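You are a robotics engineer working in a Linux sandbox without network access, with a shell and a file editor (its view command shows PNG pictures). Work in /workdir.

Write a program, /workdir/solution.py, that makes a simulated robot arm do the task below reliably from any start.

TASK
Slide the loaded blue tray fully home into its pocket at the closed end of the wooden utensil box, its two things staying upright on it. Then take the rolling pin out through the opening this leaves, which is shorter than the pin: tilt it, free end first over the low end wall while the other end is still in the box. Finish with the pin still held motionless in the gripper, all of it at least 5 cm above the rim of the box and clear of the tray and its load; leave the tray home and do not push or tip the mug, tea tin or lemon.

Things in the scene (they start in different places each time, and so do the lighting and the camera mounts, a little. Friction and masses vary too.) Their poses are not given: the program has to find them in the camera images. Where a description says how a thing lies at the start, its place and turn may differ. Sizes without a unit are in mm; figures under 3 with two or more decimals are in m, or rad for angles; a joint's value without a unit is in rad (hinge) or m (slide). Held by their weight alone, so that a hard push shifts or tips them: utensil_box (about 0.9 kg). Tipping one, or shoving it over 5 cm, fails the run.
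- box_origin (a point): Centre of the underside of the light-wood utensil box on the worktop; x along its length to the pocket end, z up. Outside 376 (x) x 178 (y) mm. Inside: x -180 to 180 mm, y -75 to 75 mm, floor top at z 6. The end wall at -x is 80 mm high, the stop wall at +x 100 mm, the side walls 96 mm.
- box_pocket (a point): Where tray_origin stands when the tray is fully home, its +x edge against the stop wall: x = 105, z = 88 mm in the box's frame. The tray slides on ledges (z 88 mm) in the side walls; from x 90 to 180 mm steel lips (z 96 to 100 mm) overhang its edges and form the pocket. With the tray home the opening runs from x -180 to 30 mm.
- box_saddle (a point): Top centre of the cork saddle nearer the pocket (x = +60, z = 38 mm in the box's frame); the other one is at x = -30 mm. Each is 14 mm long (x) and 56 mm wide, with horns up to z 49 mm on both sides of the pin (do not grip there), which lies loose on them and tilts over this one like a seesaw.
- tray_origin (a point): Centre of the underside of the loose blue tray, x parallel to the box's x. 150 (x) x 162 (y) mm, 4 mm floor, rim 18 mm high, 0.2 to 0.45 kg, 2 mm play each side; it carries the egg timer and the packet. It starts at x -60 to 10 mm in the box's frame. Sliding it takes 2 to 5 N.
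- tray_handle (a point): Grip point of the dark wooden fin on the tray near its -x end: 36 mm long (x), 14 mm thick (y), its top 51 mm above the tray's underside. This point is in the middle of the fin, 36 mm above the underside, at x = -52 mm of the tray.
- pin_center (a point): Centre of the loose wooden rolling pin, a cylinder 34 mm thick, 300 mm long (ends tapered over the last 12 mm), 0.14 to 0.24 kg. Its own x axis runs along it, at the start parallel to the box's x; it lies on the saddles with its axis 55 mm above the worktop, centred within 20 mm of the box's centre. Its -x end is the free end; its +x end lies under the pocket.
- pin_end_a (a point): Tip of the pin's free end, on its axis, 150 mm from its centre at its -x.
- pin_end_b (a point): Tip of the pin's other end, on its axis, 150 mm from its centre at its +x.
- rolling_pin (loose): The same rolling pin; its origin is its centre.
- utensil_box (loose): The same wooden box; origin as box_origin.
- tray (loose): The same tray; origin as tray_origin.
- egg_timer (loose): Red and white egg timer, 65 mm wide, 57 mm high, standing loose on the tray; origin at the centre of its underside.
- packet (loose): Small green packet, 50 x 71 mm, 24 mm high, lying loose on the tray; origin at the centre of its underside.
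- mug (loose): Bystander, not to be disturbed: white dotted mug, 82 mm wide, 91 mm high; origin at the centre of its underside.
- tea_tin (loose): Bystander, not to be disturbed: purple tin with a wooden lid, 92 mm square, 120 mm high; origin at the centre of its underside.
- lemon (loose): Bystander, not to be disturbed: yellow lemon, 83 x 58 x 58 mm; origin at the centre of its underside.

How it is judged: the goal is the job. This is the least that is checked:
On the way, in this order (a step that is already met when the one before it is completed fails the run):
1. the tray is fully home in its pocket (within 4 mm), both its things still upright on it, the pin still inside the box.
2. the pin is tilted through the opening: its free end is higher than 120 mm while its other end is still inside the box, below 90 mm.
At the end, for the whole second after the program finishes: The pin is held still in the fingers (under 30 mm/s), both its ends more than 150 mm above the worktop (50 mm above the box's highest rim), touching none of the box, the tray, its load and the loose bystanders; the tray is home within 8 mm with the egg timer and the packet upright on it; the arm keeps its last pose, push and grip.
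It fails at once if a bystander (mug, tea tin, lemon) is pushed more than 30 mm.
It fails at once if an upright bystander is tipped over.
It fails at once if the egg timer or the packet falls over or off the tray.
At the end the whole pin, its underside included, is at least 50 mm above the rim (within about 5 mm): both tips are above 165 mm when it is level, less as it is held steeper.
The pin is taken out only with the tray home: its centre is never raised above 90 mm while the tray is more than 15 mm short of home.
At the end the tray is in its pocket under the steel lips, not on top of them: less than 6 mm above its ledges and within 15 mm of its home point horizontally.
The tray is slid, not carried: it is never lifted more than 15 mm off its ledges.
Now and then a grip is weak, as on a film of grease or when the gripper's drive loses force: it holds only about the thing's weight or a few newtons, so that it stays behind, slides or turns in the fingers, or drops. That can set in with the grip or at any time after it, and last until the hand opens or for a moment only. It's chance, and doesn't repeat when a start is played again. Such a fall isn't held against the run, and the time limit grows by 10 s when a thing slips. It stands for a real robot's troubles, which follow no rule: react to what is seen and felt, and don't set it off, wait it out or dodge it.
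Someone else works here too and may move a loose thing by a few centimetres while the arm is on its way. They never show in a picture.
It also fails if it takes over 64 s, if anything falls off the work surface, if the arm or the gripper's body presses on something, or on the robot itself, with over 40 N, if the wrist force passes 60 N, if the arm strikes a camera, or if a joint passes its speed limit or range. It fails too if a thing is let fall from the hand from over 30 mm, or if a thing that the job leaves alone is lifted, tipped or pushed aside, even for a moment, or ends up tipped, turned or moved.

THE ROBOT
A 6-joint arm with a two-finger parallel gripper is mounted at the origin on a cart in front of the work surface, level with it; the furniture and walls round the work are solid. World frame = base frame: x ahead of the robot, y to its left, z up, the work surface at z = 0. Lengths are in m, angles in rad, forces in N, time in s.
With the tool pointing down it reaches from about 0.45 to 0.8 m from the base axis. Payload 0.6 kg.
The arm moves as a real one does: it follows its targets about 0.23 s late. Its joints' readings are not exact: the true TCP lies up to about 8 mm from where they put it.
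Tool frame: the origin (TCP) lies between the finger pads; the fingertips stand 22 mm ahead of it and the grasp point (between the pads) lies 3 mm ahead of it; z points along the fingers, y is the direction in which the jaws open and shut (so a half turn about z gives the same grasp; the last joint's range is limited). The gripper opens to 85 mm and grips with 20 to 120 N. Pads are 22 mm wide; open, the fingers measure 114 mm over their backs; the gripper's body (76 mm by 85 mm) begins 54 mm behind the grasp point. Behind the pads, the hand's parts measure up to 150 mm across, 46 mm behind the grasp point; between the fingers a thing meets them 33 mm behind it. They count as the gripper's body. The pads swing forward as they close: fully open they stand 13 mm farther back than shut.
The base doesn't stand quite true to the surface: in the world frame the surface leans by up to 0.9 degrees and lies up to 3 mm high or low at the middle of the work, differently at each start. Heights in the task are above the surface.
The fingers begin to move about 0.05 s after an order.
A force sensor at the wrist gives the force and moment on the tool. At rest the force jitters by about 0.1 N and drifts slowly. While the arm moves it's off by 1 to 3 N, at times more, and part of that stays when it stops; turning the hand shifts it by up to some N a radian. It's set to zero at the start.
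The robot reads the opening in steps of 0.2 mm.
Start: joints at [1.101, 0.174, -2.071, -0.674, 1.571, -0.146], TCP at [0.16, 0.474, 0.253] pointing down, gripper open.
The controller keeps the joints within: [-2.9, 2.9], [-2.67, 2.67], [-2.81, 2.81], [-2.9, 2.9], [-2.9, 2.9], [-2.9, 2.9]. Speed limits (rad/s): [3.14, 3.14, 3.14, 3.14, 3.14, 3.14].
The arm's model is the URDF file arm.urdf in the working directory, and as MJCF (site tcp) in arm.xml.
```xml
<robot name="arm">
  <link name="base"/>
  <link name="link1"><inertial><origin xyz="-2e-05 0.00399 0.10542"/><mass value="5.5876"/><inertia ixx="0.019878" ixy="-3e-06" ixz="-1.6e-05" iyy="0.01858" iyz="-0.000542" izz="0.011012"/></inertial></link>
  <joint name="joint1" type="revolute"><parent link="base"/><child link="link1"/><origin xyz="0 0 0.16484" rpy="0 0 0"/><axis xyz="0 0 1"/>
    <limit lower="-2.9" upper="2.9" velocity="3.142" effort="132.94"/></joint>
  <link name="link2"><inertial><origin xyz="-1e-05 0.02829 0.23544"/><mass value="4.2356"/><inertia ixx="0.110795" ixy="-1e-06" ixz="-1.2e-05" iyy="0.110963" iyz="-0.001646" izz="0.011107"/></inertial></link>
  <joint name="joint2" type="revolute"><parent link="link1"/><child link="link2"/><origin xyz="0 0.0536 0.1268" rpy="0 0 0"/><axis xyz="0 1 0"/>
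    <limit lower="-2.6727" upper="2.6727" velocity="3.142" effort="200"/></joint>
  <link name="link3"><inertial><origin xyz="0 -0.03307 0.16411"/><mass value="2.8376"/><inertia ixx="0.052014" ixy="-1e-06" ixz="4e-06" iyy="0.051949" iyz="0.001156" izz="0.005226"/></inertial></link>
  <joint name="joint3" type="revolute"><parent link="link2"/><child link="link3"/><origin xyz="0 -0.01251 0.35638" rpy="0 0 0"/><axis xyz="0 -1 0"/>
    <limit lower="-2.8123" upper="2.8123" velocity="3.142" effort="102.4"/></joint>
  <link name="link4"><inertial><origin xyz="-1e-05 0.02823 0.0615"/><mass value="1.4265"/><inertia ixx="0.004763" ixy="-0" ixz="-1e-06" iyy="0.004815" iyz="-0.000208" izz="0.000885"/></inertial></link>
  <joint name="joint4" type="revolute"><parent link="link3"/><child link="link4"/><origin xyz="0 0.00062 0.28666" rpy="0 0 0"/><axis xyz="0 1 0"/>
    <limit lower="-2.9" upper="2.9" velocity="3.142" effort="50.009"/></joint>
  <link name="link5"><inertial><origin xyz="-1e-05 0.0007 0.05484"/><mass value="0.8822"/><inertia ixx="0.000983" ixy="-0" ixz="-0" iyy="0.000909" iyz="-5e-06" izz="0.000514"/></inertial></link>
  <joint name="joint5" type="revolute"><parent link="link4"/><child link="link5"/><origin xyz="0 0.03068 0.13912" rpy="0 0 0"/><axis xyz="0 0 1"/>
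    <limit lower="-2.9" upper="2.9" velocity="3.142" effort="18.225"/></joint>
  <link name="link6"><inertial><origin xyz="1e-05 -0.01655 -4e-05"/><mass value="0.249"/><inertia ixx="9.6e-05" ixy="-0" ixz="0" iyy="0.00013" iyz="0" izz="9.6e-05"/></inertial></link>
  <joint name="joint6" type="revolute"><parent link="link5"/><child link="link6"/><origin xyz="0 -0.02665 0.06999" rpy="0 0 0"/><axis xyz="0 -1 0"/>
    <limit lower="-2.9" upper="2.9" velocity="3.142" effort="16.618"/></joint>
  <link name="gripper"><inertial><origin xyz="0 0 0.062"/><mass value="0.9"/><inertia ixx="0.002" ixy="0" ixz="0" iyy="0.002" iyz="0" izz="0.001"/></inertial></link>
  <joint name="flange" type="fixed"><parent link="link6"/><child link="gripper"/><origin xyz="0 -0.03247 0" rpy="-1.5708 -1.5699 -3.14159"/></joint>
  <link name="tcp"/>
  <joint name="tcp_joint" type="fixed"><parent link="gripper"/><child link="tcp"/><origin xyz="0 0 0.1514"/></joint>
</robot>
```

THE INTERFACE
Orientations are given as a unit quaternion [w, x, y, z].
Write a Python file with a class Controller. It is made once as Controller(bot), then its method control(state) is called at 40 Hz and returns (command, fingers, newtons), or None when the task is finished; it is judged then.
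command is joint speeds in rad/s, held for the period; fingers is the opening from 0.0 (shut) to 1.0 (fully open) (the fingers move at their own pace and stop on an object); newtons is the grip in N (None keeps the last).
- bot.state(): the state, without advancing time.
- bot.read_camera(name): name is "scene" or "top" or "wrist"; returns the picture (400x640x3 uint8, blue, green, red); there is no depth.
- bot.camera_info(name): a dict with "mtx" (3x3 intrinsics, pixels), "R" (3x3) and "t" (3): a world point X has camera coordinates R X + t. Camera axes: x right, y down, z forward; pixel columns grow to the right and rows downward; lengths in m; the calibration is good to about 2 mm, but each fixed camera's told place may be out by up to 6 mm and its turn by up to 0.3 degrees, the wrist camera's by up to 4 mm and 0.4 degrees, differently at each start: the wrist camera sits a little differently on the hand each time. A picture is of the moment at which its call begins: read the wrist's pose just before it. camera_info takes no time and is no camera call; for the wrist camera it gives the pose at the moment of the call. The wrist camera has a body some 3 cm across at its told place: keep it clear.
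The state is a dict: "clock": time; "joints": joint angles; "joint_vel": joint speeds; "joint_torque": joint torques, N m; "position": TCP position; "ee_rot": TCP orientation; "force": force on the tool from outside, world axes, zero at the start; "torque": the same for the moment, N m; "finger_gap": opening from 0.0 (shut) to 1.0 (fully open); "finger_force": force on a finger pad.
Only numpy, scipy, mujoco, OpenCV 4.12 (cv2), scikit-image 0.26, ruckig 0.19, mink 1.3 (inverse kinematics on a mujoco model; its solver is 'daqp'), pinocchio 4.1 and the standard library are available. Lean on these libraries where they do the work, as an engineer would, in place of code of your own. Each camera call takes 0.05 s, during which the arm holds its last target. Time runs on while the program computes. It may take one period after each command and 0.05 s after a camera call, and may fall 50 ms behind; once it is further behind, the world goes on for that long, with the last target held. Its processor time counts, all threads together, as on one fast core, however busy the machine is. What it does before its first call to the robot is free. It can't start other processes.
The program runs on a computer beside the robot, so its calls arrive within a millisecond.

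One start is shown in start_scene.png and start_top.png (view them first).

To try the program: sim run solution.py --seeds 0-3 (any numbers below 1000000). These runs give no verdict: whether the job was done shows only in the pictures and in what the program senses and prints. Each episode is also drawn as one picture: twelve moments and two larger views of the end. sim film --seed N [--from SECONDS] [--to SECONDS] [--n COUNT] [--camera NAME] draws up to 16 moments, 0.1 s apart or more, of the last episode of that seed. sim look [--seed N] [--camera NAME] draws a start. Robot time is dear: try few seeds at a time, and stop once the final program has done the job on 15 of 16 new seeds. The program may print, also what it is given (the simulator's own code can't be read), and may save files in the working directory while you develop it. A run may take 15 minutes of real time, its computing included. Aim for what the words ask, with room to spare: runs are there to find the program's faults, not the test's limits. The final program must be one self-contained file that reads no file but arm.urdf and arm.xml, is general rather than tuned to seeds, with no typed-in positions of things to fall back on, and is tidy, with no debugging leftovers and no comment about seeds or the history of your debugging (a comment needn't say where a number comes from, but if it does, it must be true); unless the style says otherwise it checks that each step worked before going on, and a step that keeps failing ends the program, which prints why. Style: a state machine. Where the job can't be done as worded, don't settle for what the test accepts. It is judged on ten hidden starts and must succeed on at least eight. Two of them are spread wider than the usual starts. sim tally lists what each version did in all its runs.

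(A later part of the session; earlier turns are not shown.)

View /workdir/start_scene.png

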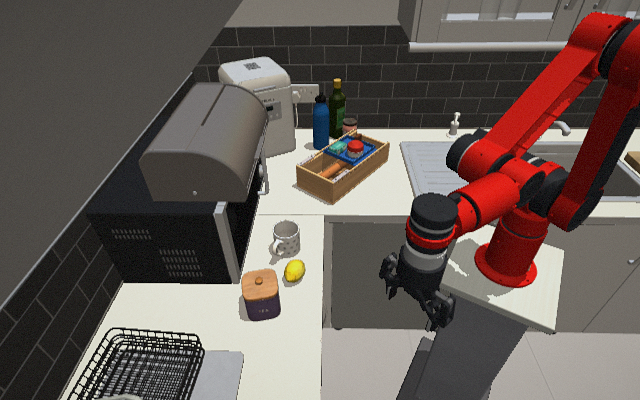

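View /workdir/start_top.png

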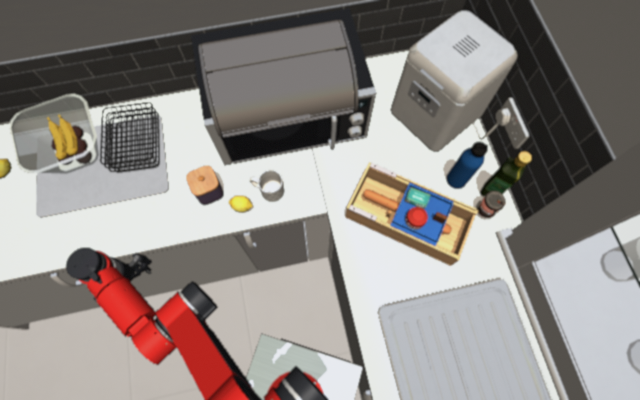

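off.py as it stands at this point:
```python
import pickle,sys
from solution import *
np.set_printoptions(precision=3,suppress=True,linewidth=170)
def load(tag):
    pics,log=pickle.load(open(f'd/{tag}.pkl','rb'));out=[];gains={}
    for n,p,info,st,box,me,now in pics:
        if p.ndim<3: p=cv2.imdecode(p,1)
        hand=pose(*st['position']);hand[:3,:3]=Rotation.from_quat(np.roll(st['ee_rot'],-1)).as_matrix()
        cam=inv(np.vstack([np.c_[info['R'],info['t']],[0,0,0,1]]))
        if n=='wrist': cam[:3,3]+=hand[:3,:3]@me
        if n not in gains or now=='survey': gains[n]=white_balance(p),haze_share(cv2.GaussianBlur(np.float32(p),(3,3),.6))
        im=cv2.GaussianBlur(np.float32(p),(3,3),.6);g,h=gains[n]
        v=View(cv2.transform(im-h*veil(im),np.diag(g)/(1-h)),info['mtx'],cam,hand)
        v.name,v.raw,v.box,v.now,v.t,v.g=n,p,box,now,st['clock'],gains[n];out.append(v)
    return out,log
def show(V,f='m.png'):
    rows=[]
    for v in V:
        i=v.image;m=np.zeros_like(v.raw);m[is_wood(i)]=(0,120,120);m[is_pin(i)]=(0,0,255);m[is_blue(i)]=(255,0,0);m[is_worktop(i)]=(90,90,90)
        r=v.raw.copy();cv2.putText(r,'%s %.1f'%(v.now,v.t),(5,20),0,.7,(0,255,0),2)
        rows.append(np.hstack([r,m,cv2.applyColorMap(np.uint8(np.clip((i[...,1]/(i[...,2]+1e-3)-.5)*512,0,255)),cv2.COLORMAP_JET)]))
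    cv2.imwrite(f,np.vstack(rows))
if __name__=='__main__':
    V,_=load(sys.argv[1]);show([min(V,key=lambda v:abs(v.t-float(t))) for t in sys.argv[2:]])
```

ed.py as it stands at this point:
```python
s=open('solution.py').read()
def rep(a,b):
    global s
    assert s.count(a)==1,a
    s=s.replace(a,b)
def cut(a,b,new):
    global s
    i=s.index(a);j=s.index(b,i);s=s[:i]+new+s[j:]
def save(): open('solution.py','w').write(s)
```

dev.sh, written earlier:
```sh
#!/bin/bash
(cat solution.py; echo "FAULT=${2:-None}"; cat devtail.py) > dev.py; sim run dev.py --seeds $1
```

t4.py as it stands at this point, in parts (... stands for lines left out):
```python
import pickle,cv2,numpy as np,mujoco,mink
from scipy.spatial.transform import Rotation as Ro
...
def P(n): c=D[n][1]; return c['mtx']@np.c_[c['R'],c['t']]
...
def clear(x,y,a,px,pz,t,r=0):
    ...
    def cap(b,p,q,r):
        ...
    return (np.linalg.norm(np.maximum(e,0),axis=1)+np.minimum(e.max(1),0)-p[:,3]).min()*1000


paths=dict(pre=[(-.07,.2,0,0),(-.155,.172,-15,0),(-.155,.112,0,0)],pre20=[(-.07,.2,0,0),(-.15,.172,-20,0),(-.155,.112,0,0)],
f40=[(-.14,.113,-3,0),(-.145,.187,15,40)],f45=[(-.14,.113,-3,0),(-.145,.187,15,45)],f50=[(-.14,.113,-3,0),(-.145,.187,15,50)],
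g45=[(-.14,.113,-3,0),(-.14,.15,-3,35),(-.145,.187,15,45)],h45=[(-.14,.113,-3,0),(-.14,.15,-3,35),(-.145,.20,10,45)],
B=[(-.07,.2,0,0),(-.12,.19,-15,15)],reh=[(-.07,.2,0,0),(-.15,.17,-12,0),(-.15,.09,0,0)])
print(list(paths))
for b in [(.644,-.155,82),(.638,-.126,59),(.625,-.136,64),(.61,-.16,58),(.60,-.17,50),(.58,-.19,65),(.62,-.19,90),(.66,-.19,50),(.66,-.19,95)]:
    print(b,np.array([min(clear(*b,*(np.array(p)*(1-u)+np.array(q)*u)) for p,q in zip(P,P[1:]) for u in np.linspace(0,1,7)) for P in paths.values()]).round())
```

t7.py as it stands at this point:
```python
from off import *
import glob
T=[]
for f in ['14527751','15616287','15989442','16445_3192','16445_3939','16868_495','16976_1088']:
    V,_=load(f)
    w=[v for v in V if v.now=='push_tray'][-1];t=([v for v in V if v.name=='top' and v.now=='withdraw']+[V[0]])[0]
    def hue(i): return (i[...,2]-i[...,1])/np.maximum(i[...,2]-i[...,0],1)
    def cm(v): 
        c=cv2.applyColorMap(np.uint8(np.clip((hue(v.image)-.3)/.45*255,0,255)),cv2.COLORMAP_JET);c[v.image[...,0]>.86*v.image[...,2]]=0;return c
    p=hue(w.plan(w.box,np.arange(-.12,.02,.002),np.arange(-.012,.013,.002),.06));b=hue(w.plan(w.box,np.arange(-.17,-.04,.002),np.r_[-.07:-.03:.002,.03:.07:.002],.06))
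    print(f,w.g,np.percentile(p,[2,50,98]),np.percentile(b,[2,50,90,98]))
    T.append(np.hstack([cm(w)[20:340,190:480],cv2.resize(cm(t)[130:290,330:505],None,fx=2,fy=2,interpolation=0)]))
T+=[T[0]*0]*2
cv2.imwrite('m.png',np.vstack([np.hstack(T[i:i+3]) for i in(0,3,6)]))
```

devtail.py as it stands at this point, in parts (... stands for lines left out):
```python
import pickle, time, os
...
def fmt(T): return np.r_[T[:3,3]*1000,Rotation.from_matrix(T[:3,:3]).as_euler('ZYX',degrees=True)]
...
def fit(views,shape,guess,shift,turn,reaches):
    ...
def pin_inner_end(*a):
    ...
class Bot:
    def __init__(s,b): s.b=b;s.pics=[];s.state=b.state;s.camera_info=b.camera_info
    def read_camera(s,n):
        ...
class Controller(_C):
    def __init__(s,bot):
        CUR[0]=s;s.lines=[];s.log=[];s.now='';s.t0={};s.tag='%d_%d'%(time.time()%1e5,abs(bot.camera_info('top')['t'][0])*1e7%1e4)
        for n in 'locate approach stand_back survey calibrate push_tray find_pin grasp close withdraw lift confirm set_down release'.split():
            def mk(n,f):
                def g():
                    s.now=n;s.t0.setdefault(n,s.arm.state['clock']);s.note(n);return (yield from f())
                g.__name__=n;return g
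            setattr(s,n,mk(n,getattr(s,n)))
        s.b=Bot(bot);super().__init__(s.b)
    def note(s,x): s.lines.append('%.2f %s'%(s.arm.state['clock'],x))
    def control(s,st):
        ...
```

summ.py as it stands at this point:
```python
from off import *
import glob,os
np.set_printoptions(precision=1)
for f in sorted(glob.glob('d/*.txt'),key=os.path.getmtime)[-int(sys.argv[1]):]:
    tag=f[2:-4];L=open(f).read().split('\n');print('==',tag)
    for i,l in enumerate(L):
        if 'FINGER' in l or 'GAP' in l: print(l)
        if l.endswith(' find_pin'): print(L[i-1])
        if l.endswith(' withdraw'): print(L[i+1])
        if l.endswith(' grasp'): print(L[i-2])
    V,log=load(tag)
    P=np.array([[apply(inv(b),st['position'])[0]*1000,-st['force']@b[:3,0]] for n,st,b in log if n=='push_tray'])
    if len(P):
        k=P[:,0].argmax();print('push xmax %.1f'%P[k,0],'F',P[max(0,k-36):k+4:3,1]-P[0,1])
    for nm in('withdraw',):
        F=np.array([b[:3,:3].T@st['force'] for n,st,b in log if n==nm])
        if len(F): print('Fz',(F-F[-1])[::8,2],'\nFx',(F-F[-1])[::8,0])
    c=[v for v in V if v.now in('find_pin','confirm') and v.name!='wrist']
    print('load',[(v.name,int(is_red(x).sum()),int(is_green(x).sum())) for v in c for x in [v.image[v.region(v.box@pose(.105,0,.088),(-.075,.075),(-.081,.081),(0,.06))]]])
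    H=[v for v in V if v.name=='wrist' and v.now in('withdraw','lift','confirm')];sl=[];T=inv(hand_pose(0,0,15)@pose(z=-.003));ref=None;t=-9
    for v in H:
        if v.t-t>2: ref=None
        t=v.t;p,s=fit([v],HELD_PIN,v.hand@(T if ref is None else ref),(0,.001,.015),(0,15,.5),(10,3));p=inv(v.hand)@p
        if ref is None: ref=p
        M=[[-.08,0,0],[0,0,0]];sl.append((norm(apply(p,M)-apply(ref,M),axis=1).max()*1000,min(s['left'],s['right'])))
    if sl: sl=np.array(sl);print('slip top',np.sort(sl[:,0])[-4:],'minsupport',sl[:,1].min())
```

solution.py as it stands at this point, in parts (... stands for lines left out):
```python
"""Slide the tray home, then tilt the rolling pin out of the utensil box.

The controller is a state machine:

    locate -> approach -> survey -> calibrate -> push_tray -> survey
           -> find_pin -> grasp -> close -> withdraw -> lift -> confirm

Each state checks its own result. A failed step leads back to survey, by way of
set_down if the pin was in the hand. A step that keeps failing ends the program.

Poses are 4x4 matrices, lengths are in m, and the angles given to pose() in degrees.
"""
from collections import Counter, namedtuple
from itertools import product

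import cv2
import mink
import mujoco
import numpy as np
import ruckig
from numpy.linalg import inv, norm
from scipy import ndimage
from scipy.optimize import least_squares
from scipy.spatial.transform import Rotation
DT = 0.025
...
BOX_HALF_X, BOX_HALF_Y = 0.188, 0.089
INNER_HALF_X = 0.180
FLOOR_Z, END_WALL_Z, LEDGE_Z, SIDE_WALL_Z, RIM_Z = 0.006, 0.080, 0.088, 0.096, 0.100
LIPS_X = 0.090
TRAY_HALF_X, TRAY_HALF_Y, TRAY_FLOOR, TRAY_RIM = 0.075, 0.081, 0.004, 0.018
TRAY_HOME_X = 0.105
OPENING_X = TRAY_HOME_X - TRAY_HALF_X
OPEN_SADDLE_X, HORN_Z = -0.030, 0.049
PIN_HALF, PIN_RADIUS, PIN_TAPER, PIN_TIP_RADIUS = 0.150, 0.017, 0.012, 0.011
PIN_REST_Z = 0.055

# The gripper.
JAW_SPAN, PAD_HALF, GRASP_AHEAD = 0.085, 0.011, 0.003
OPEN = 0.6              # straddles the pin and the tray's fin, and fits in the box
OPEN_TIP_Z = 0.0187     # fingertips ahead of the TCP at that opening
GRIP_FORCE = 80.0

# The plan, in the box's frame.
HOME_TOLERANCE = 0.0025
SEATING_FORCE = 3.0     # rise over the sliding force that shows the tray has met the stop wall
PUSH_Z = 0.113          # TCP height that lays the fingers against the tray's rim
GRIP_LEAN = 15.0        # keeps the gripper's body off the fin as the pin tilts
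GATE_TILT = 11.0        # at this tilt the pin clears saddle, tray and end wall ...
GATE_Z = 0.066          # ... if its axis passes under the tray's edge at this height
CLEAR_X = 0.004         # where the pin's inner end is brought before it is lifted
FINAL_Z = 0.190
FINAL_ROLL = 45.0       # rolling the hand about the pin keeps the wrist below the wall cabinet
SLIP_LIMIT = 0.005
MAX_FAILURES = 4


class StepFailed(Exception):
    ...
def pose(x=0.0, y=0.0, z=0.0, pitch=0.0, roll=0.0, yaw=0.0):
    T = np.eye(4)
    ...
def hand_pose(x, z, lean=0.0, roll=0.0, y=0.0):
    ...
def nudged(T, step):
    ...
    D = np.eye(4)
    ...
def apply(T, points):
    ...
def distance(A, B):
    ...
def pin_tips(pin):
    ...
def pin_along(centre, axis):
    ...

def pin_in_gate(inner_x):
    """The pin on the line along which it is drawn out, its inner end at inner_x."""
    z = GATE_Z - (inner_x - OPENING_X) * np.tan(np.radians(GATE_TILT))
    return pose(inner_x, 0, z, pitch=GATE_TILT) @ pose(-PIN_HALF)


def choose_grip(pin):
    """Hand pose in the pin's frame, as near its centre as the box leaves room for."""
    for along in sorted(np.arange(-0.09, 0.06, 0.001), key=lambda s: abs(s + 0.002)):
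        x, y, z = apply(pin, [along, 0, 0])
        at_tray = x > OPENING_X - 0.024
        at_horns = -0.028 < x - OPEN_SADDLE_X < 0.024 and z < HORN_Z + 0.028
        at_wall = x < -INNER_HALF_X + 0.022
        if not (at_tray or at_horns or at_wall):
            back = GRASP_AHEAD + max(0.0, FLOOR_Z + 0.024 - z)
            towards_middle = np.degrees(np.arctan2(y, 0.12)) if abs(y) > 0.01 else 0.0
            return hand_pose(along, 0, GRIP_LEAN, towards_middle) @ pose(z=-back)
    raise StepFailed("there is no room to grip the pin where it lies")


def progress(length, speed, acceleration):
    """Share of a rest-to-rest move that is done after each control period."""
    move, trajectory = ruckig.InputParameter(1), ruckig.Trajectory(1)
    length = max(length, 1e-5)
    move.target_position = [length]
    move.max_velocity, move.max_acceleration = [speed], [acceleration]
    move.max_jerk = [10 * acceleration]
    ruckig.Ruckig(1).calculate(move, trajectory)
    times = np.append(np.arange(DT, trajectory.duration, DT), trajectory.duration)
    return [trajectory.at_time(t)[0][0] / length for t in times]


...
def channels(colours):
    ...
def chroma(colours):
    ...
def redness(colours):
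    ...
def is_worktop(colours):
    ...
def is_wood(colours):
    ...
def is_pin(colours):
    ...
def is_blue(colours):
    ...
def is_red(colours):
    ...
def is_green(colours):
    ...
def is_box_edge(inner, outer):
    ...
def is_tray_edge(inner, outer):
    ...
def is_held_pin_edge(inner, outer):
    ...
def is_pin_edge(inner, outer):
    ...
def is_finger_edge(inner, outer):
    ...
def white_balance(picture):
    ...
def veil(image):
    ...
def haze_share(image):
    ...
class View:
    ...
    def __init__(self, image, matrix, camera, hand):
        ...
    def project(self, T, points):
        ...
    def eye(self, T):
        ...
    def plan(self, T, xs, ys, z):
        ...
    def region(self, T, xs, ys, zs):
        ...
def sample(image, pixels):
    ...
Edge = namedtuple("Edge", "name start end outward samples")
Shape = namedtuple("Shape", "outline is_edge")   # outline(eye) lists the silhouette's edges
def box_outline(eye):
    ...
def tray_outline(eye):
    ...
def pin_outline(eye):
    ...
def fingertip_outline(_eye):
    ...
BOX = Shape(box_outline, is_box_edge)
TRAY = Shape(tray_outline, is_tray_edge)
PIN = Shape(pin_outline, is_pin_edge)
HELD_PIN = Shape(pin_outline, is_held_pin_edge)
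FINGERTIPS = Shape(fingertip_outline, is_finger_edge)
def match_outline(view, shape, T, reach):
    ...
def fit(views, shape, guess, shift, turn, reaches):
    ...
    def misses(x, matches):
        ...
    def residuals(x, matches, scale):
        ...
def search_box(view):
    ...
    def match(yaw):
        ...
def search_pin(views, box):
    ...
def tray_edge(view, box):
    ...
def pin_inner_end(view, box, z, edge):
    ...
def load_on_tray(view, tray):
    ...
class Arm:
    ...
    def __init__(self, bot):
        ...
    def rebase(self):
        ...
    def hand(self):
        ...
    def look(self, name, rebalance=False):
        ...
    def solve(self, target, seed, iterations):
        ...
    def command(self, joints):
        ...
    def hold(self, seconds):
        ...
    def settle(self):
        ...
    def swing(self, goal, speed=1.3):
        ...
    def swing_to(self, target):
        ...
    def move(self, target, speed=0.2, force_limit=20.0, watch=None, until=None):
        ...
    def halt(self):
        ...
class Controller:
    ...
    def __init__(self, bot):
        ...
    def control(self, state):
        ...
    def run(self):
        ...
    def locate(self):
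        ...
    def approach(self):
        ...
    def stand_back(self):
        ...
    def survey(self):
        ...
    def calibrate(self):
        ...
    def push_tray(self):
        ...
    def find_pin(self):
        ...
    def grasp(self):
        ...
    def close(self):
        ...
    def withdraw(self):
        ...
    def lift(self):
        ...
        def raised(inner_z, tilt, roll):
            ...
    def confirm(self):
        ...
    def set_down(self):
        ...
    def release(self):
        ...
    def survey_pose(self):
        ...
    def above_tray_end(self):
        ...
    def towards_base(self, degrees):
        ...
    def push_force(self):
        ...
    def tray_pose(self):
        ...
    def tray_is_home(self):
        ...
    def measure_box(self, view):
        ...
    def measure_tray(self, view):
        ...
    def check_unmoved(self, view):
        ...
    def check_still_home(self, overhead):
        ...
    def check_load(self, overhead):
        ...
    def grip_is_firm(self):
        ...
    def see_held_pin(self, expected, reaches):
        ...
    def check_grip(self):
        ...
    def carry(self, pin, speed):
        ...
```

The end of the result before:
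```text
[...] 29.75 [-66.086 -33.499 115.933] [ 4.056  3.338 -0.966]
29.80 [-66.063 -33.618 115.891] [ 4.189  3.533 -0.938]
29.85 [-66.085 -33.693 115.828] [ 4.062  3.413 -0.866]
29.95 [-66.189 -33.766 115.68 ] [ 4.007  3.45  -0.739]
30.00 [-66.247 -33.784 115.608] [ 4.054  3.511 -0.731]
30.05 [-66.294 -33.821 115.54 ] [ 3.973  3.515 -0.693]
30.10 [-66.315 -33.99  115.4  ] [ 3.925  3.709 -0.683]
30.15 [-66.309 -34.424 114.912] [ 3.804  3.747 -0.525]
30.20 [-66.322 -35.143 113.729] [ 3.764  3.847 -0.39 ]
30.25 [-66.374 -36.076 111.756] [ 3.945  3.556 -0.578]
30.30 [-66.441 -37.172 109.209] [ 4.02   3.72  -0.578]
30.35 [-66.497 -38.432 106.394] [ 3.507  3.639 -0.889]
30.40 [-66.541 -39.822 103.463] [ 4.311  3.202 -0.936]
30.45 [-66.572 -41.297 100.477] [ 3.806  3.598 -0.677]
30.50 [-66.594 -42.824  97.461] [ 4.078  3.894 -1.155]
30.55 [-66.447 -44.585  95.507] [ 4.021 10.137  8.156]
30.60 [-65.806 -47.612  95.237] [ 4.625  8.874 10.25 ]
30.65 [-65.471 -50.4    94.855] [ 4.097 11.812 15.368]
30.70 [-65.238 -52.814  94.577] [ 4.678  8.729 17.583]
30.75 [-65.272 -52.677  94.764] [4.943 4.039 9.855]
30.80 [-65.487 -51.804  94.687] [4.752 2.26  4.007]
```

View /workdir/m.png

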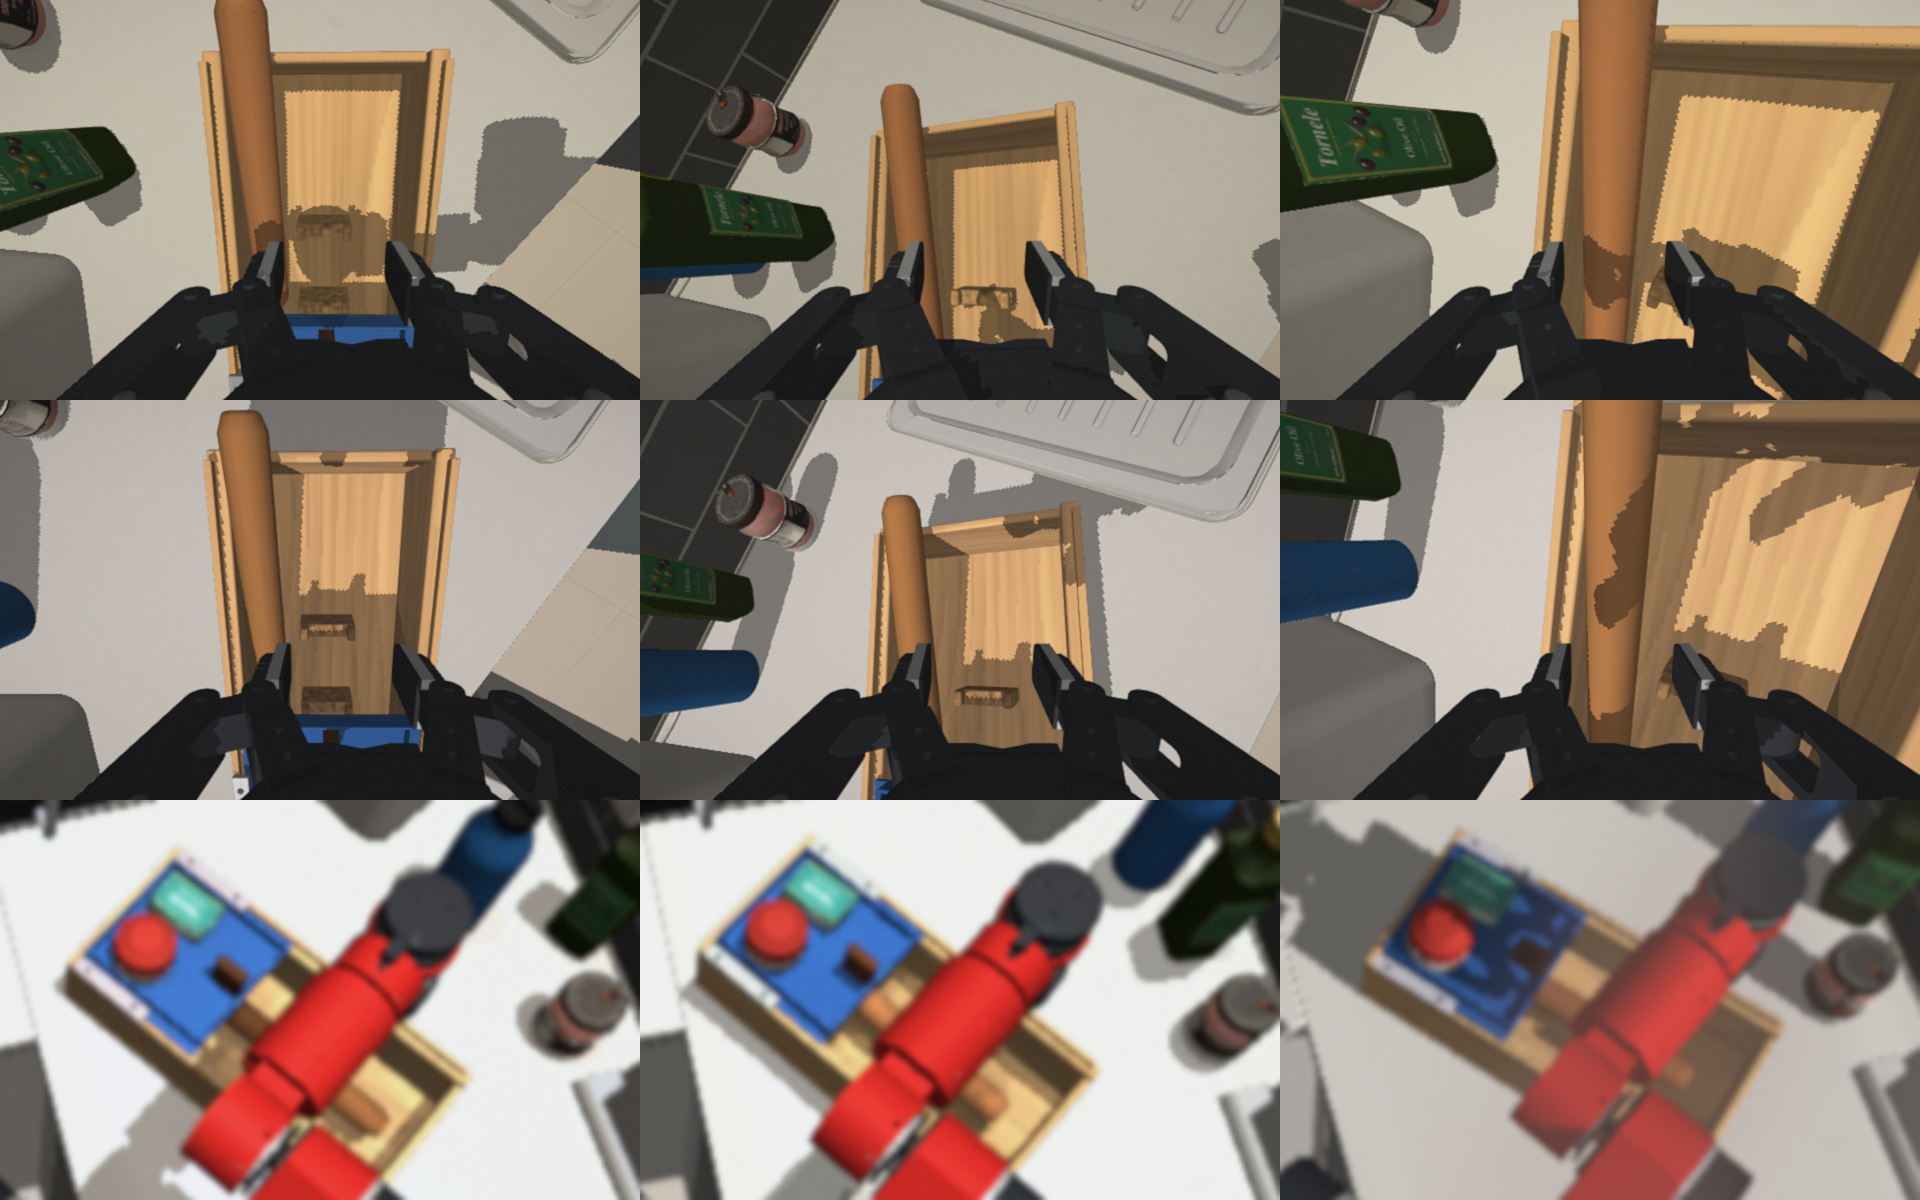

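```bash
cd /workdir; python3 - <<'E'
s=open('t4.py').read().replace("t,r=0):","t,r=0,py=0):").replace("[px,0,pz]","[px,py,pz]")
a=s.index('paths=');b=s.index('print(list(paths))')
s=s[:a]+'''paths={}
for l in (0,-15):
  for n,r,y in(('far',35,-.055),('near',-35,.055)):
    paths[n+str(l)]=[(-.06,.19,-26,18,.035),(-.15,.14,l-17,r,y*.45),(-.16,.10,l-17,r,y),(-.205,.122,l-11,r,y),(-.205,.125,l-11,0,0),(-.19,.16,l-15,0,0),(-.072,.205,0,0,0)]
paths['g']=[(-.14,.113,-3,0,0),(-.14,.15,-1,35,.01),(-.146,.19,15,45,.015)]
paths['sd']=[(-.146,.19,15,45,.015),(-.14,.15,-1,35,.01),(-.14,.1,-6,0,0),(-.14,.15,4,0,0),(-.072,.205,0,0,0)]
'''+s[b:]
open('t4.py','w').write(s)
E
python3 t4.py; python3 - <<'E'
from off import *
for f in ['15616287','15989442','16445_3192','16445_3939','16868_495','17363_1088','17415_9097','17414_825']:
    V=load(f)[0];c=Controller.__new__(Controller);c.box=search_box(V[0]);c.measure_box(V[1]);c.measure_tray(V[1])
    b=c.box@pose(c.tray_x-.105);e=tray_edge(V[0],b);print('tray %.0f: pin running under its edge, gap'%(c.tray_x*1000),round(1000*(e-pin_inner_end(V[0],b,.06,e))))
E
sed -n '/^class Controller/,$p' solution.py
```

```text
cap [0.159 0.481 0.507]
['far0', 'near0', 'far-15', 'near-15', 'g', 'sd']
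(0.644, -0.155, 82) [72. 13. 80. 53. 44. 44.]
(0.638, -0.126, 59) [ 68.  11. 120.  42.  89.  50.]
(0.625, -0.136, 64) [ 58.  12. 106.  44.  74.  41.]
(0.61, -0.16, 58) [38.  9. 76. 30. 58. 16.]
(0.6, -0.17, 50) [27. 14. 62. 25. 55.  9.]
(0.58, -0.19, 65) [11. 11. 36. 36. 37. -3.]
(0.62, -0.19, 90) [58. 22. 69. 69. 36. 41.]
(0.66, -0.19, 50) [ 50. -24.  80.  -4.  62.  30.]
(0.66, -0.19, 95) [41. 32. 41. 41. 42. 33.]
tray -56: pin running under its edge, gap 55
tray -45: pin running under its edge, gap 0
tray -20: pin running under its edge, gap 0
tray -16: pin running under its edge, gap 55
tray -31: pin running under its edge, gap 1
tray -15: pin running under its edge, gap 6
tray -6: pin running under its edge, gap 0
tray -51: pin running under its edge, gap 0
class Controller:
    """Each state is a generator of commands that returns the next state."""

    def __init__(self, bot):
        cv2.setNumThreads(1)
        self.arm = Arm(bot)
        self.parked = self.arm.joints.copy()
        self.calibrated = False
        self.box = None         # the box in the world
        self.tray_x = None      # the tray's place along the box
        self.home_edge = None   # where the overhead camera saw the tray's edge when it was home
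        self.overview = None    # the wrist view of the last survey
        self.pin = None         # the pin in the box's frame, where it lay when last free
        self.grip = None        # the hand in the pin's frame
        self.held = None        # the pin in the hand's frame, as seen when the fingers closed
        self.way_back = []      # poses of the pin that lead back to a place to let go of it
        self.commands = self.run()

    def control(self, state):
        self.arm.state = state
        return next(self.commands, None)

    def run(self):
        recovery = {self.locate: self.locate, self.approach: self.locate, self.survey: self.stand_back,
                    self.withdraw: self.set_down, self.lift: self.set_down, self.confirm: self.set_down,
                    self.grasp: self.release, self.close: self.close, self.set_down: self.release}
        failures = Counter()
        state = self.locate
        while state:
            try:
                state = yield from state()
            except StepFailed as reason:
                failures[state] += 1
                print(f"{self.arm.state['clock']:.1f} s: {state.__name__} failed: {reason}")
                if failures[state] >= MAX_FAILURES:
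                    print(f"Giving up: {state.__name__} has failed {MAX_FAILURES} times.")
                    return
                state = recovery.get(state, self.survey)
        print("Done: the tray is home and the pin is held above the box.")

    # States

    def locate(self):
        """Find the box from overhead."""
        yield from self.arm.hold(0.1)
        self.box = search_box(self.arm.look("top"))
        return self.approach

    def approach(self):
        """Swing over the box."""
        yield from self.arm.swing_to(pose(z=0.02) @ self.survey_pose())
        yield from self.arm.hold(0.9)
        self.arm.rebase()
        return self.survey

    def stand_back(self):
        """Clear the overhead camera's view."""
        yield from self.arm.swing(self.parked)
        return self.locate

    def survey(self):
        """Measure the box and the tray from above, and pick the next step."""
        for _ in range(3):
            yield from self.arm.move(self.survey_pose())
            yield from self.arm.settle()
            self.overview = self.arm.look("wrist", rebalance=True)
            if self.measure_box(self.overview) < 0.012:
                break
        self.measure_tray(self.overview)
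        if not self.calibrated:
            return self.calibrate
        return self.find_pin if self.tray_is_home() else self.push_tray

    def calibrate(self):
        """Find where the wrist camera really sits from the fingertips, seen against the box."""
        yield from self.arm.move(self.above_tray_end())
        yield from self.arm.settle()
        view = self.arm.look("wrist")
        seen, support = fit([view], FINGERTIPS, view.hand, (0.005,) * 3, (0, 0, 0), (18, 6, 3))
        if min(support["left"], support["right"], support["end"]) < 5:
            raise StepFailed("the fingertips don't show clearly")
        self.arm.mount_error = -(inv(view.hand) @ seen)[:3, 3]
        self.box = pose(*self.overview.hand[:3, :3] @ self.arm.mount_error) @ self.box
        self.calibrated = True
        return self.push_tray

    def push_tray(self):
        """Push the tray's rim, a finger on each side of the fin, up to the stop wall."""
        if distance(self.above_tray_end(), self.arm.hand()) > 0.008:
            yield from self.arm.move(self.above_tray_end())
            yield from self.arm.settle()
        self.check_unmoved(self.arm.look("wrist"))
        behind = self.tray_x - TRAY_HALF_X - PAD_HALF - 0.010
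        home = OPENING_X - PAD_HALF
        sliding = []
        yield from self.arm.move(self.box @ hand_pose(behind, PUSH_Z), 0.10, 12.0)
        yield from self.arm.move(self.box @ hand_pose(home - 0.002, PUSH_Z), 0.07,
                                 watch=lambda: sliding.append(self.push_force()))
        seated = np.median(sliding[-5:] + [self.push_force()]) + SEATING_FORCE
        yield from self.arm.move(self.box @ hand_pose(home + 0.009, PUSH_Z), 0.008,
                                 until=lambda: self.push_force() > seated)
        yield from self.arm.move(self.box @ hand_pose(home - 0.012, PUSH_Z), 0.10, 40.0)

        yield from self.arm.move(self.survey_pose(), force_limit=40.0)
        yield from self.arm.settle()
        self.overview = self.arm.look("wrist")
        self.measure_box(self.overview)
        self.measure_tray(self.overview)
        if not self.tray_is_home():
            raise StepFailed(f"the tray is {1000 * (TRAY_HOME_X - self.tray_x):.0f} mm short of home")
        return self.find_pin

    def find_pin(self):
        """Measure the pin from the survey's view and a side view that is lined up on the box."""
        overhead = self.arm.look("top")
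        self.check_load(overhead)
        self.home_edge = tray_edge(overhead, self.box)
        roll = self.towards_base(18)
        yield from self.arm.move(self.box @ hand_pose(-0.06, 0.19, -26, roll, y=-0.035 * np.sign(roll)))
        yield from self.arm.settle()
        view = self.arm.look("wrist")
        self.check_unmoved(view)
        seen, _ = fit([view], BOX, self.box, (0.003, 0.003, 0.001), (0, 0, 0.3), (8, 3))
        view = View(view.image, view.matrix, self.box @ inv(seen) @ view.camera, view.hand)
        pin = inv(self.box) @ search_pin([self.overview, view], self.box)
        centre, axis = pin[:3, 3], pin[:3, 0]
        if abs(pin_tips(pin)[0, 2] - PIN_REST_Z) < 0.006 and abs(centre[2] - PIN_REST_Z) < 0.006:
            centre[2], axis[2] = PIN_REST_Z, 0.0    # it lies on both saddles
        self.pin = pin_along(centre, axis)
        self.grip = choose_grip(self.pin)
        return self.grasp

    def grasp(self):
        """Line up over the pin and bring the open fingers down around it."""
        yield from self.arm.move(self.box @ self.pin @ self.grip @ pose(z=-0.055))
        yield from self.arm.settle()
        view = self.arm.look("wrist")
        self.check_unmoved(view)
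        pin, support = fit([view], PIN, self.box @ self.pin, (0, 0.005, 0), (0, 0, 0.5), (14, 6))
        if support["left"] + support["right"] < 12:
            raise StepFailed("the pin is no longer where it was seen")
        self.pin = inv(self.box) @ pin
        yield from self.arm.move(pin @ self.grip, 0.07, 12.0)
        yield from self.arm.settle()
        return self.close

    def close(self):
        """Close the fingers and feel that they grip."""
        self.arm.fingers = 0.0
        yield from self.arm.hold(0.5)
        if not self.grip_is_firm():
            self.arm.fingers = OPEN
            yield from self.arm.hold(0.4)
            raise StepFailed("the grip is weak")
        return self.withdraw

    def withdraw(self):
        """Tilt the free end above the low wall and draw the pin out from under the tray."""
        free, inner = pin_tips(self.pin)
        self.way_back = []
        self.held = self.see_held_pin(inv(self.grip), (12, 5, 3))
        self.way_back = [self.pin]
        if inner[0] > CLEAR_X:
            if free[2] < END_WALL_Z:    # back away from the fin as far as the end wall allows
                slide = min(max((self.pin @ self.grip)[0, 3] + 0.012, 0.0), free[0] + INNER_HALF_X - 0.008)
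            else:
                slide = 0.0
            tilted = pin_in_gate(self.pin[0, 3] - slide + PIN_HALF * np.cos(np.radians(GATE_TILT)))
            yield from self.carry(tilted, 0.05)
        self.way_back = []
        yield from self.carry(pin_in_gate(CLEAR_X), 0.10)
        yield from self.arm.settle()
        self.check_grip()
        overhead = self.arm.look("top")
        self.check_still_home(overhead)
        if pin_inner_end(overhead, self.box, GATE_Z, self.home_edge) > self.home_edge - 0.015:
            raise StepFailed("the pin's inner end is not clear of the tray")
        return self.lift

    def lift(self):
        """Steepen the pin, raise it through the opening and level it above the box."""
        def raised(inner_z, tilt, roll):
            return pose(CLEAR_X, 0, inner_z, pitch=tilt) @ pose(-PIN_HALF, roll=self.towards_base(roll))

        self.way_back = [pose(z=-0.004) @ pin_in_gate(CLEAR_X)]
        for pin in (raised(0.072, 17, 0), raised(0.110, 16, 35), raised(FINAL_Z, 0, FINAL_ROLL)):
            yield from self.carry(pin, 0.14)
            self.way_back.insert(0, pin)
        return self.confirm

    def confirm(self):
        """Check that the pin is held high enough and the tray is still home with its load."""
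        yield from self.arm.settle()
        overhead = self.arm.look("top")
        self.check_still_home(overhead)
        self.check_load(overhead)
        self.check_grip()
        tips = pin_tips(inv(self.box) @ self.arm.hand() @ inv(self.grip))
        if tips[:, 2].min() - PIN_RADIUS < RIM_Z + 0.055:
            raise StepFailed("the pin is not high enough")
        return None

    def set_down(self):
        """Bring a pin that is still between the fingers back down to the box."""
        yield from self.arm.hold(0.1)
        if not self.way_back:
            return self.release
        axis = (inv(self.held) @ self.see_held_pin(self.held, (40, 20, 8, 3)))[:3, 0]
        turned = np.clip(-np.degrees(np.arcsin(axis[2])), -30, 10)
        for pin in self.way_back[:-1]:
            yield from self.arm.move(self.box @ pin @ self.grip, 0.2, 10.0)
        rest = self.box @ self.way_back[-1] @ self.grip
        if len(self.way_back) > 1:
            rest = rest @ pose(pitch=-turned)
        yield from self.arm.move(rest, 0.05, 8.0)
        yield from self.arm.settle()
        return self.release

    def release(self):
        """Open the fingers and back off."""
        self.arm.fingers = OPEN
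        yield from self.arm.hold(0.5)
        hand = inv(self.box) @ self.arm.hand()
        rise = np.clip(0.14 - hand[2, 3], 0.0, 0.08)
        yield from self.arm.move(self.box @ hand @ pose(z=-rise), 0.15)
        return self.survey

    # Poses, measurements and checks shared by the states

    def survey_pose(self):
        """Where the wrist camera sees the end wall and, between the fingers, the pocket's mouth."""
        return self.box @ hand_pose(-0.072, 0.205)

    def above_tray_end(self):
        """Behind the tray's rim, leaning away from the wall cabinet when far from the pocket."""
        x = min(self.tray_x - TRAY_HALF_X - 0.020, -0.075)
        return self.box @ hand_pose(x, 0.175, np.interp(x, [-0.12, -0.075], [-15, -2]))

    def towards_base(self, degrees):
        """A roll about the box's length that takes the wrist towards the robot's base."""
        return -degrees * np.sign(inv(self.box)[1, 3])

    def push_force(self):
        return -self.arm.state["force"] @ self.box[:3, 0]

    def tray_pose(self):
        return self.box @ pose(self.tray_x, 0, LEDGE_Z)

    def tray_is_home(self):
        return self.tray_x > TRAY_HOME_X - HOME_TOLERANCE

    def measure_box(self, view):
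        """Update the box's pose; returns how far it changed."""
        box, _ = fit([view], BOX, self.box, (0.05, 0.05, 0), (0, 0, 15), (80, 30))
        level = pose(*box[:3, 3], yaw=np.degrees(np.arctan2(box[1, 0], box[0, 0])))
        box, support = fit([view], BOX, level, (0.02, 0.02, 0.01), (0.2, 1.5, 5), (14, 5, 3))
        if min(support["left"], support["right"], support["end"]) < 8:
            raise StepFailed("the box's outline is unclear")
        change, self.box = distance(self.box @ pose(-0.1), box @ pose(-0.1)), box
        return change

    def measure_tray(self, view):
        """Update the tray's place along the box."""
        xs, ys = np.arange(-INNER_HALF_X, LIPS_X, 0.002), np.arange(-0.035, 0.036, 0.005)
        blue = is_blue(view.plan(self.box, xs, ys, LEDGE_Z)).sum(0) >= 4
        guess = self.box @ pose(xs[blue.argmax()] + TRAY_HALF_X, 0, LEDGE_Z)
        tray, support = fit([view], TRAY, guess, (0.02, 0.002, 0), (0, 0, 1), (12, 3))
        if support["end"] < 6:
            raise StepFailed("the tray's edge is unclear")
        self.tray_x = (inv(self.box) @ tray)[0, 3]

    def check_unmoved(self, view):
        for name, shape, expected in (("box", BOX, self.box), ("tray", TRAY, self.tray_pose())):
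            seen, support = fit([view], shape, expected, (0.03, 0.03, 0), (0, 0, 0), (60, 15, 6))
            if sum(support.values()) >= 12 and distance(seen, expected) > 0.006:
                raise StepFailed(f"the {name} has moved")

    def check_still_home(self, overhead):
        if tray_edge(overhead, self.box) < self.home_edge - 0.006:
            raise StepFailed("the tray has come out of its pocket")

    def check_load(self, overhead):
        tray = self.tray_pose()
        if not (load_on_tray(overhead, tray) or load_on_tray(self.arm.look("scene"), tray)):
            raise StepFailed("the egg timer or the packet is missing from the tray")

    def grip_is_firm(self):
        return self.arm.state["finger_force"] > 0.4 * GRIP_FORCE

    def see_held_pin(self, expected, reaches):
        """The pin's pose in the hand's frame; its place along its own axis is not seen."""
        if abs(self.arm.state["finger_gap"] * JAW_SPAN - 2 * PIN_RADIUS) > 0.007:
            raise StepFailed("the pin is not between the fingers")
        view = self.arm.look("wrist")
        pin, support = fit([view], HELD_PIN, view.hand @ expected, (0, 0.001, 0.015), (0, 15, 0.5), reaches)
        if support["left"] + support["right"] < 15:
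            raise StepFailed("the pin is out of place in the fingers")
        return inv(view.hand) @ pin

    def check_grip(self):
        if not self.grip_is_firm():
            raise StepFailed("the grip has gone weak")
        marks = np.outer(self.grip[0, 3] + np.array([-0.08, 0.0]), [1, 0, 0])
        slip = norm(apply(self.see_held_pin(self.held, (10, 3)), marks) - apply(self.held, marks), axis=1).max()
        if slip > SLIP_LIMIT:
            raise StepFailed(f"the pin has slipped {1000 * slip:.0f} mm in the fingers")

    def carry(self, pin, speed):
        """Move the held pin to a pose in the box's frame, watching the grip."""
        yield from self.arm.move(self.box @ pin @ self.grip, speed, 10.0, self.check_grip)
```

```bash
cd /workdir; python3 - <<'E'
from ed import *
rep("OPEN_SADDLE_X, HORN_Z = -0.030, 0.049","SADDLE_XS, SADDLE_HALF_X, SADDLE_Z, HORN_Z = (-0.030, 0.060), 0.007, 0.038, 0.049")
rep('''PIN_REST_Z = 0.055
''','''PIN_REST_Z = 0.055
# What the hand must keep clear of once the tray is home: the x, y and z ranges of each solid.
SOLIDS = np.sort([
    [(-BOX_HALF_X, BOX_HALF_X), (-BOX_HALF_Y, BOX_HALF_Y), (-0.05, FLOOR_Z)],
    [(-BOX_HALF_X, -INNER_HALF_X), (-BOX_HALF_Y, BOX_HALF_Y), (0, END_WALL_Z)],
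    *([(-BOX_HALF_X, BOX_HALF_X), (side * y, side * BOX_HALF_Y), (0, z)]
      for side in (1, -1) for y, z in ((0.075, LEDGE_Z), (0.083, SIDE_WALL_Z))),
    *([(x - SADDLE_HALF_X, x + SADDLE_HALF_X), (-0.028, 0.028), (0, HORN_Z)] for x in SADDLE_XS),
    [(OPENING_X, INNER_HALF_X), (-TRAY_HALF_Y, TRAY_HALF_Y), (LEDGE_Z, 0.150)]])
''')
rep("HOME_TOLERANCE = 0.0025","HOME_TOLERANCE = 0.001")
rep("GATE_TILT = 11.0 ","BALANCED = 0.035        # a grip farther from the pin's centre only serves to lay it straight\nGATE_TILT = 11.0 ")
rep("FINAL_Z = 0.190","BETWEEN_SADDLES_X = 0.040   # with its inner end here the pin can be moved sideways\nFINAL_Z = 0.190")
cut("def choose_grip","def progress",'''def pin_on_wall(inner_x):
    """The pin just above where it would rest on the end wall and the saddle in the opening."""
    edge_x = SADDLE_XS[0] + SADDLE_HALF_X
    tilt = np.arctan2(END_WALL_Z - SADDLE_Z, edge_x + INNER_HALF_X)
    z = SADDLE_Z + (PIN_RADIUS + 0.002) / np.cos(tilt) - (inner_x - edge_x) * np.tan(tilt)
    return pose(inner_x, 0, z, pitch=np.degrees(tilt)) @ pose(-PIN_HALF)


def hand_surface():
    """Points on the fingers, both open and closed on the pin, and on the body, in the tool's frame."""
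    points = [(0.038 * np.cos(a), 0.043 * np.sin(a), z)
              for a in np.arange(8) * np.pi / 4 for z in (-0.051, -0.07, -0.09)]
    for half_gap, tip in ((OPEN * JAW_SPAN / 2, OPEN_TIP_Z), (PIN_RADIUS, CLOSED_TIP_Z)):
        back = [(half_gap, tip), (half_gap + 0.008, tip), (half_gap + 0.0145, tip - 0.012),
                (half_gap + 0.0145, tip - 0.035), (half_gap + 0.043, -0.043)]
        section = np.vstack([np.linspace(a, b, 4) for a, b in zip(back, back[1:])]
                            + [np.linspace(back[0], (half_gap, tip - 0.02), 6)])
        points += [(x, side * y, z) for x in (-PAD_HALF, 0, PAD_HALF) for side in (1, -1) for y, z in section]
    return np.unique(points, axis=0)


def choose_grip(pin):
    """The grip nearest the pin's centre that has room: its roll about the pin, and the
    hand's pose in the frame of the pin rolled by that much.

    Against a side wall that may be only a pinch with the fingertips, near the raised end.
    """
    surface = hand_surface()
    near, far = np.arange(-BALANCED + 0.001, BALANCED, 0.002), np.arange(-0.125, -BALANCED - 0.001, 0.003)
    styles = [(near, GRIP_LEAN, roll, 0.0, room) for room in (0.006, 0.003) for roll in (0, 12, 25)]
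    styles += [(far, -GRIP_LEAN, roll, shallow, room) for room in (0.003, 0.001)
               for shallow in (0.0, 0.006, 0.011) for roll in (0, 20, 35)]
    for alongs, lean, roll, shallow, room in styles:
        roll *= np.sign(pin[1, 3])      # the wrist goes towards the middle of the box
        grip = hand_pose(0, 0, lean) @ pose(z=-GRASP_AHEAD - shallow)
        alongs = alongs[pin[0, 3] + alongs * pin[0, 0] > -BOX_HALF_X - 0.02]
        points = apply(pin @ pose(roll=roll) @ grip, surface) + alongs[:, None, None] * pin[:3, 0]
        for low, high in SOLIDS.transpose(0, 2, 1):
            free = norm(points - np.clip(points, low, high), axis=2).min(1) > room
            alongs, points = alongs[free], points[free]
        if len(alongs):
            return roll, pose(min(alongs, key=lambda along: abs(along + 0.002))) @ grip
    raise StepFailed("there is no room to grip the pin where it lies")


''')
rep("GRIP_FORCE = 80.0","CLOSED_TIP_Z = 0.0211   # and when closed on the pin\nGRIP_FORCE = 80.0")
rep('''        self.pin = pin_along(centre, axis)
        self.grip = choose_grip(self.pin)
''','''        self.pin = pin_along(centre, axis)
        self.roll, self.grip = choose_grip(self.pin)
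''')
rep("        self.grip = None        # the hand in the pin's frame\n","        self.roll = 0.0         # the hand's roll about the pin as it takes hold\n        self.grip = None        # the hand in the frame of the pin, rolled with it\n")
rep("self.box @ self.pin @ self.grip @ pose(z=-0.055)","self.box @ self.pin @ pose(roll=self.roll) @ self.grip @ pose(z=-0.055)")
rep("self.arm.move(pin @ self.grip, 0.07, 12.0)","self.arm.move(pin @ pose(roll=self.roll) @ self.grip, 0.07, 10.0)")
cut('''        if not self.grip_is_firm():
            self.arm.fingers''','''        yield from self.carry(pin_in_gate(CLEAR_X), 0.10)''','''        if self.pin_between_fingers() and not self.grip_is_firm():
            self.arm.fingers = OPEN
            yield from self.arm.hold(0.4)
            raise StepFailed("the grip is weak")
        return self.tilt

    def tilt(self):
        """Raise the free end above the low wall; bring a pin that lies aside to the middle."""
        def aside(pin):
            y = self.pin[1, 3] + (pin[0, 3] - self.pin[0, 3]) * np.tan(yaw)
            return (pose(pin[0, 3], np.clip(y, -0.053, 0.053), pin[2, 3], pitch=GATE_TILT, yaw=np.degrees(yaw))
                    @ pose(roll=self.roll))

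        self.way_back = []
        self.held = self.see_held_pin(inv(self.grip), (16, 6, 3))
        self.way_back = [self.pin @ pose(roll=self.roll)]
        free, inner = pin_tips(self.pin)
        yaw = np.arctan2(self.pin[1, 0], self.pin[0, 0])
        inner_x = max(self.pin[0, 3] + PIN_HALF * np.cos(np.radians(GATE_TILT)), CLEAR_X)
        if free[2] < END_WALL_Z:    # back away from the fin as far as the end wall allows
            inner_x -= min(max((self.pin @ self.grip)[0, 3] + 0.012, 0.0), free[0] + INNER_HALF_X - 0.008)
        yield from self.carry(aside(pin_in_gate(inner_x)), 0.05)
        self.way_back = []

        balanced = abs(self.grip[0, 3]) < BALANCED
        if not balanced or max(abs(free[1]), abs(inner[1])) > 0.012:
            inner_x = min(inner_x, BETWEEN_SADDLES_X)
            yield from self.carry(aside(pin_in_gate(inner_x)), 0.10)
            yield from self.carry(pin_in_gate(inner_x), 0.15)
        if balanced:
            return self.withdraw
        self.way_back = [pin_on_wall(inner_x)]
        return self.set_down

    def withdraw(self):
        """Draw the tilted pin out over the low wall until its inner end is clear of the tray."""
''')
cut("        def raised(","        return self.confirm",'''        def raised(inner_z, tilt, roll):
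            roll = self.towards_base(roll)  # a pin lost from the rolled hand falls sideways: allow for it
            return pose(CLEAR_X, -0.015 * roll / FINAL_ROLL, inner_z, pitch=tilt) @ pose(-PIN_HALF, roll=roll)

        self.way_back = [pin_on_wall(CLEAR_X)]
        for pin in (raised(0.072, 17, 0), raised(0.110, 16, 35)):
            yield from self.carry(pin, 0.16)
            self.way_back.insert(0, pin)
        yield from self.carry(raised(FINAL_Z, 0, FINAL_ROLL), 0.16)
''')
cut('''        yield from self.arm.hold(0.1)
        if not self.way_back''',"    # Poses, measurements",'''        if not self.way_back or not self.pin_between_fingers():
            return self.release
        *passing, rest = self.way_back
        turned = 0.0
        with suppress(StepFailed):
            axis = (inv(self.held) @ self.see_held_pin(self.held, (40, 20, 8, 3)))[:3, 0]
            turned = np.clip(-np.degrees(np.arcsin(axis[2])), -30, 10) if passing else 0.0
        for pin in passing:
            yield from self.arm.move(self.box @ pin @ self.grip @ pose(pitch=-min(turned, 0)), 0.25, 10.0)
        load = self.arm.state["force"][2]
        yield from self.arm.move(self.box @ rest @ self.grip @ pose(pitch=-turned), 0.04,
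                                 until=lambda: self.arm.state["force"][2] > load + 6.0)
        yield from self.arm.settle()
        return self.release

    def release(self):
        """Open the fingers and back off, leaning away from the wall cabinet where there is room."""
        self.arm.fingers = OPEN
        yield from self.arm.hold(0.4)
        hand = inv(self.box) @ self.arm.hand()
        rise = np.clip(0.14 - hand[2, 3], 0.0, 0.08)
        turn = max(np.degrees(np.arcsin(hand[0, 2])) + 12, 0.0) if hand[0, 3] < -0.08 else 0.0
        yield from self.arm.move(self.box @ hand @ pose(z=-rise, pitch=turn), 0.15)
        return self.survey

''')
rep("from itertools","from contextlib import suppress\nfrom itertools")
rep('''        if abs(self.arm.state["finger_gap"] * JAW_SPAN - 2 * PIN_RADIUS) > 0.007:
''','''        if not self.pin_between_fingers():
''')
rep('''    def grip_is_firm(self)''','''    def pin_between_fingers(self):
        return abs(self.arm.state["finger_gap"] * JAW_SPAN - 2 * PIN_RADIUS) < 0.007

    def grip_is_firm(self)''')
cut("        recovery = {","        failures = Counter",'''        recovery = {self.locate: self.locate, self.approach: self.locate, self.survey: self.stand_back,
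                    self.grasp: self.release, self.close: self.close, self.tilt: self.set_down,
                    self.withdraw: self.set_down, self.lift: self.set_down, self.confirm: self.set_down,
                    self.set_down: self.release}
''')
rep("close -> withdraw","close -> tilt -> withdraw")
save()
d=open('devtail.py').read().replace("close withdraw","close tilt withdraw");open('devtail.py','w').write(d)
for f in('summ.py','reg.py'):
    m=open(f).read().replace("in('withdraw','lift'","in('tilt','withdraw','lift'").replace("endswith(' withdraw')","endswith(' tilt')").replace("if n==nm","if n in('tilt','withdraw')");open(f,'w').write(m)
E
python3 - <<'E'
from off import *
import time
for p in [(-.03,0,.055,0),(-.02,0,.055,0),(0,0,.055,0),(.01,0,.055,0),(.02,0,.055,0),(.03,0,.055,0),(-.045,0,.074,9.6),(-.14,0,.088,15),(-.073,-.055,.062,17.7),(-.065,-.058,.0617,16.9),(-.053,-.058,.059,16.3),(-.09,.045,.066,19),(-.12,.058,.075,21),(0,.045,.023,0),(0,.058,.023,0)]:
    t=time.time()
    try: r,g=choose_grip(pose(*p));print(p,r,g[:3,3]*1000,'%.3f s'%(time.time()-t))
    except StepFailed as e: print(p,e)
E
./dev.sh 10-11 "('lift',2.7,0.3,0.46)"
```

```text
(-0.03, 0, 0.055, 0) 0.0 [23.224  0.     2.898] 0.005 s
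(-0.02, 0, 0.055, 0) 0.0 [13.224  0.     2.898] 0.004 s
(0, 0, 0.055, 0) 0.0 [-2.776  0.     2.898] 0.004 s
(0.01, 0, 0.055, 0) 0.0 [-10.776   0.      2.898] 0.004 s
(0.02, 0, 0.055, 0) 0.0 [-20.776   0.      2.898] 0.004 s
(0.03, 0, 0.055, 0) 0.0 [-30.776   0.      2.898] 0.004 s
(-0.045, 0, 0.074, 9.6) 0.0 [-2.776  0.     2.898] 0.004 s
(-0.14, 0, 0.088, 15) 0.0 [-2.776  0.     2.898] 0.004 s
(-0.073, -0.055, 0.062, 17.7) -35.0 [-88.377   0.     13.523] 0.040 s
(-0.065, -0.058, 0.0617, 16.9) there is no room to grip the pin where it lies
(-0.053, -0.058, 0.059, 16.3) there is no room to grip the pin where it lies
(-0.09, 0.045, 0.066, 19) 0.0 [-115.224    0.       2.898] 0.007 s
(-0.12, 0.058, 0.075, 21) 0.0 [-85.224   0.      2.898] 0.006 s
(0, 0.045, 0.023, 0) there is no room to grip the pin where it lies
(0, 0.058, 0.023, 0) there is no room to grip the pin where it lies
seed 10: ran (41.48 s, 0.5 s of it while the program computed)
  peaks (forces smoothed over 0.04 s; joint_speed as a share of its limit): {'wrist_N': 6.24, 'joint_speed': 0.62}
  printed:
    23.6 s: lift failed: the grip has gone weak
    30.4 s: find_pin failed: there is no room to grip the pin where it lies
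    33.6 s: find_pin failed: there is no room to grip the pin where it lies
    36.7 s: find_pin failed: there is no room to grip the pin where it lies
    39.8 s: find_pin failed: there is no room to grip the pin where it lies
    Giving up: find_pin has failed 4 times.
    tag 18200_9097 {'top': 0.09, 'wrist': 0.0}
seed 11: ran (42.11 s, 0.53 s of it while the program computed)
  peaks (forces smoothed over 0.04 s; joint_speed as a share of its limit): {'wrist_N': 5.29, 'joint_speed': 0.63}
  printed:
    24.2 s: lift failed: the grip has gone weak
    31.1 s: find_pin failed: there is no room to grip the pin where it lies
    34.2 s: find_pin failed: there is no room to grip the pin where it lies
    37.4 s: find_pin failed: there is no room to grip the pin where it lies
    40.4 s: find_pin failed: there is no room to grip the pin where it lies
    Giving up: find_pin has failed 4 times.
    tag 18200_825 {'top': 0.0, 'wrist': 0.01}
seed 10 drawn, picture: /workdir/pics/film_23_10.png
seed 11 drawn, picture: /workdir/pics/film_23_11.png
2 run
```

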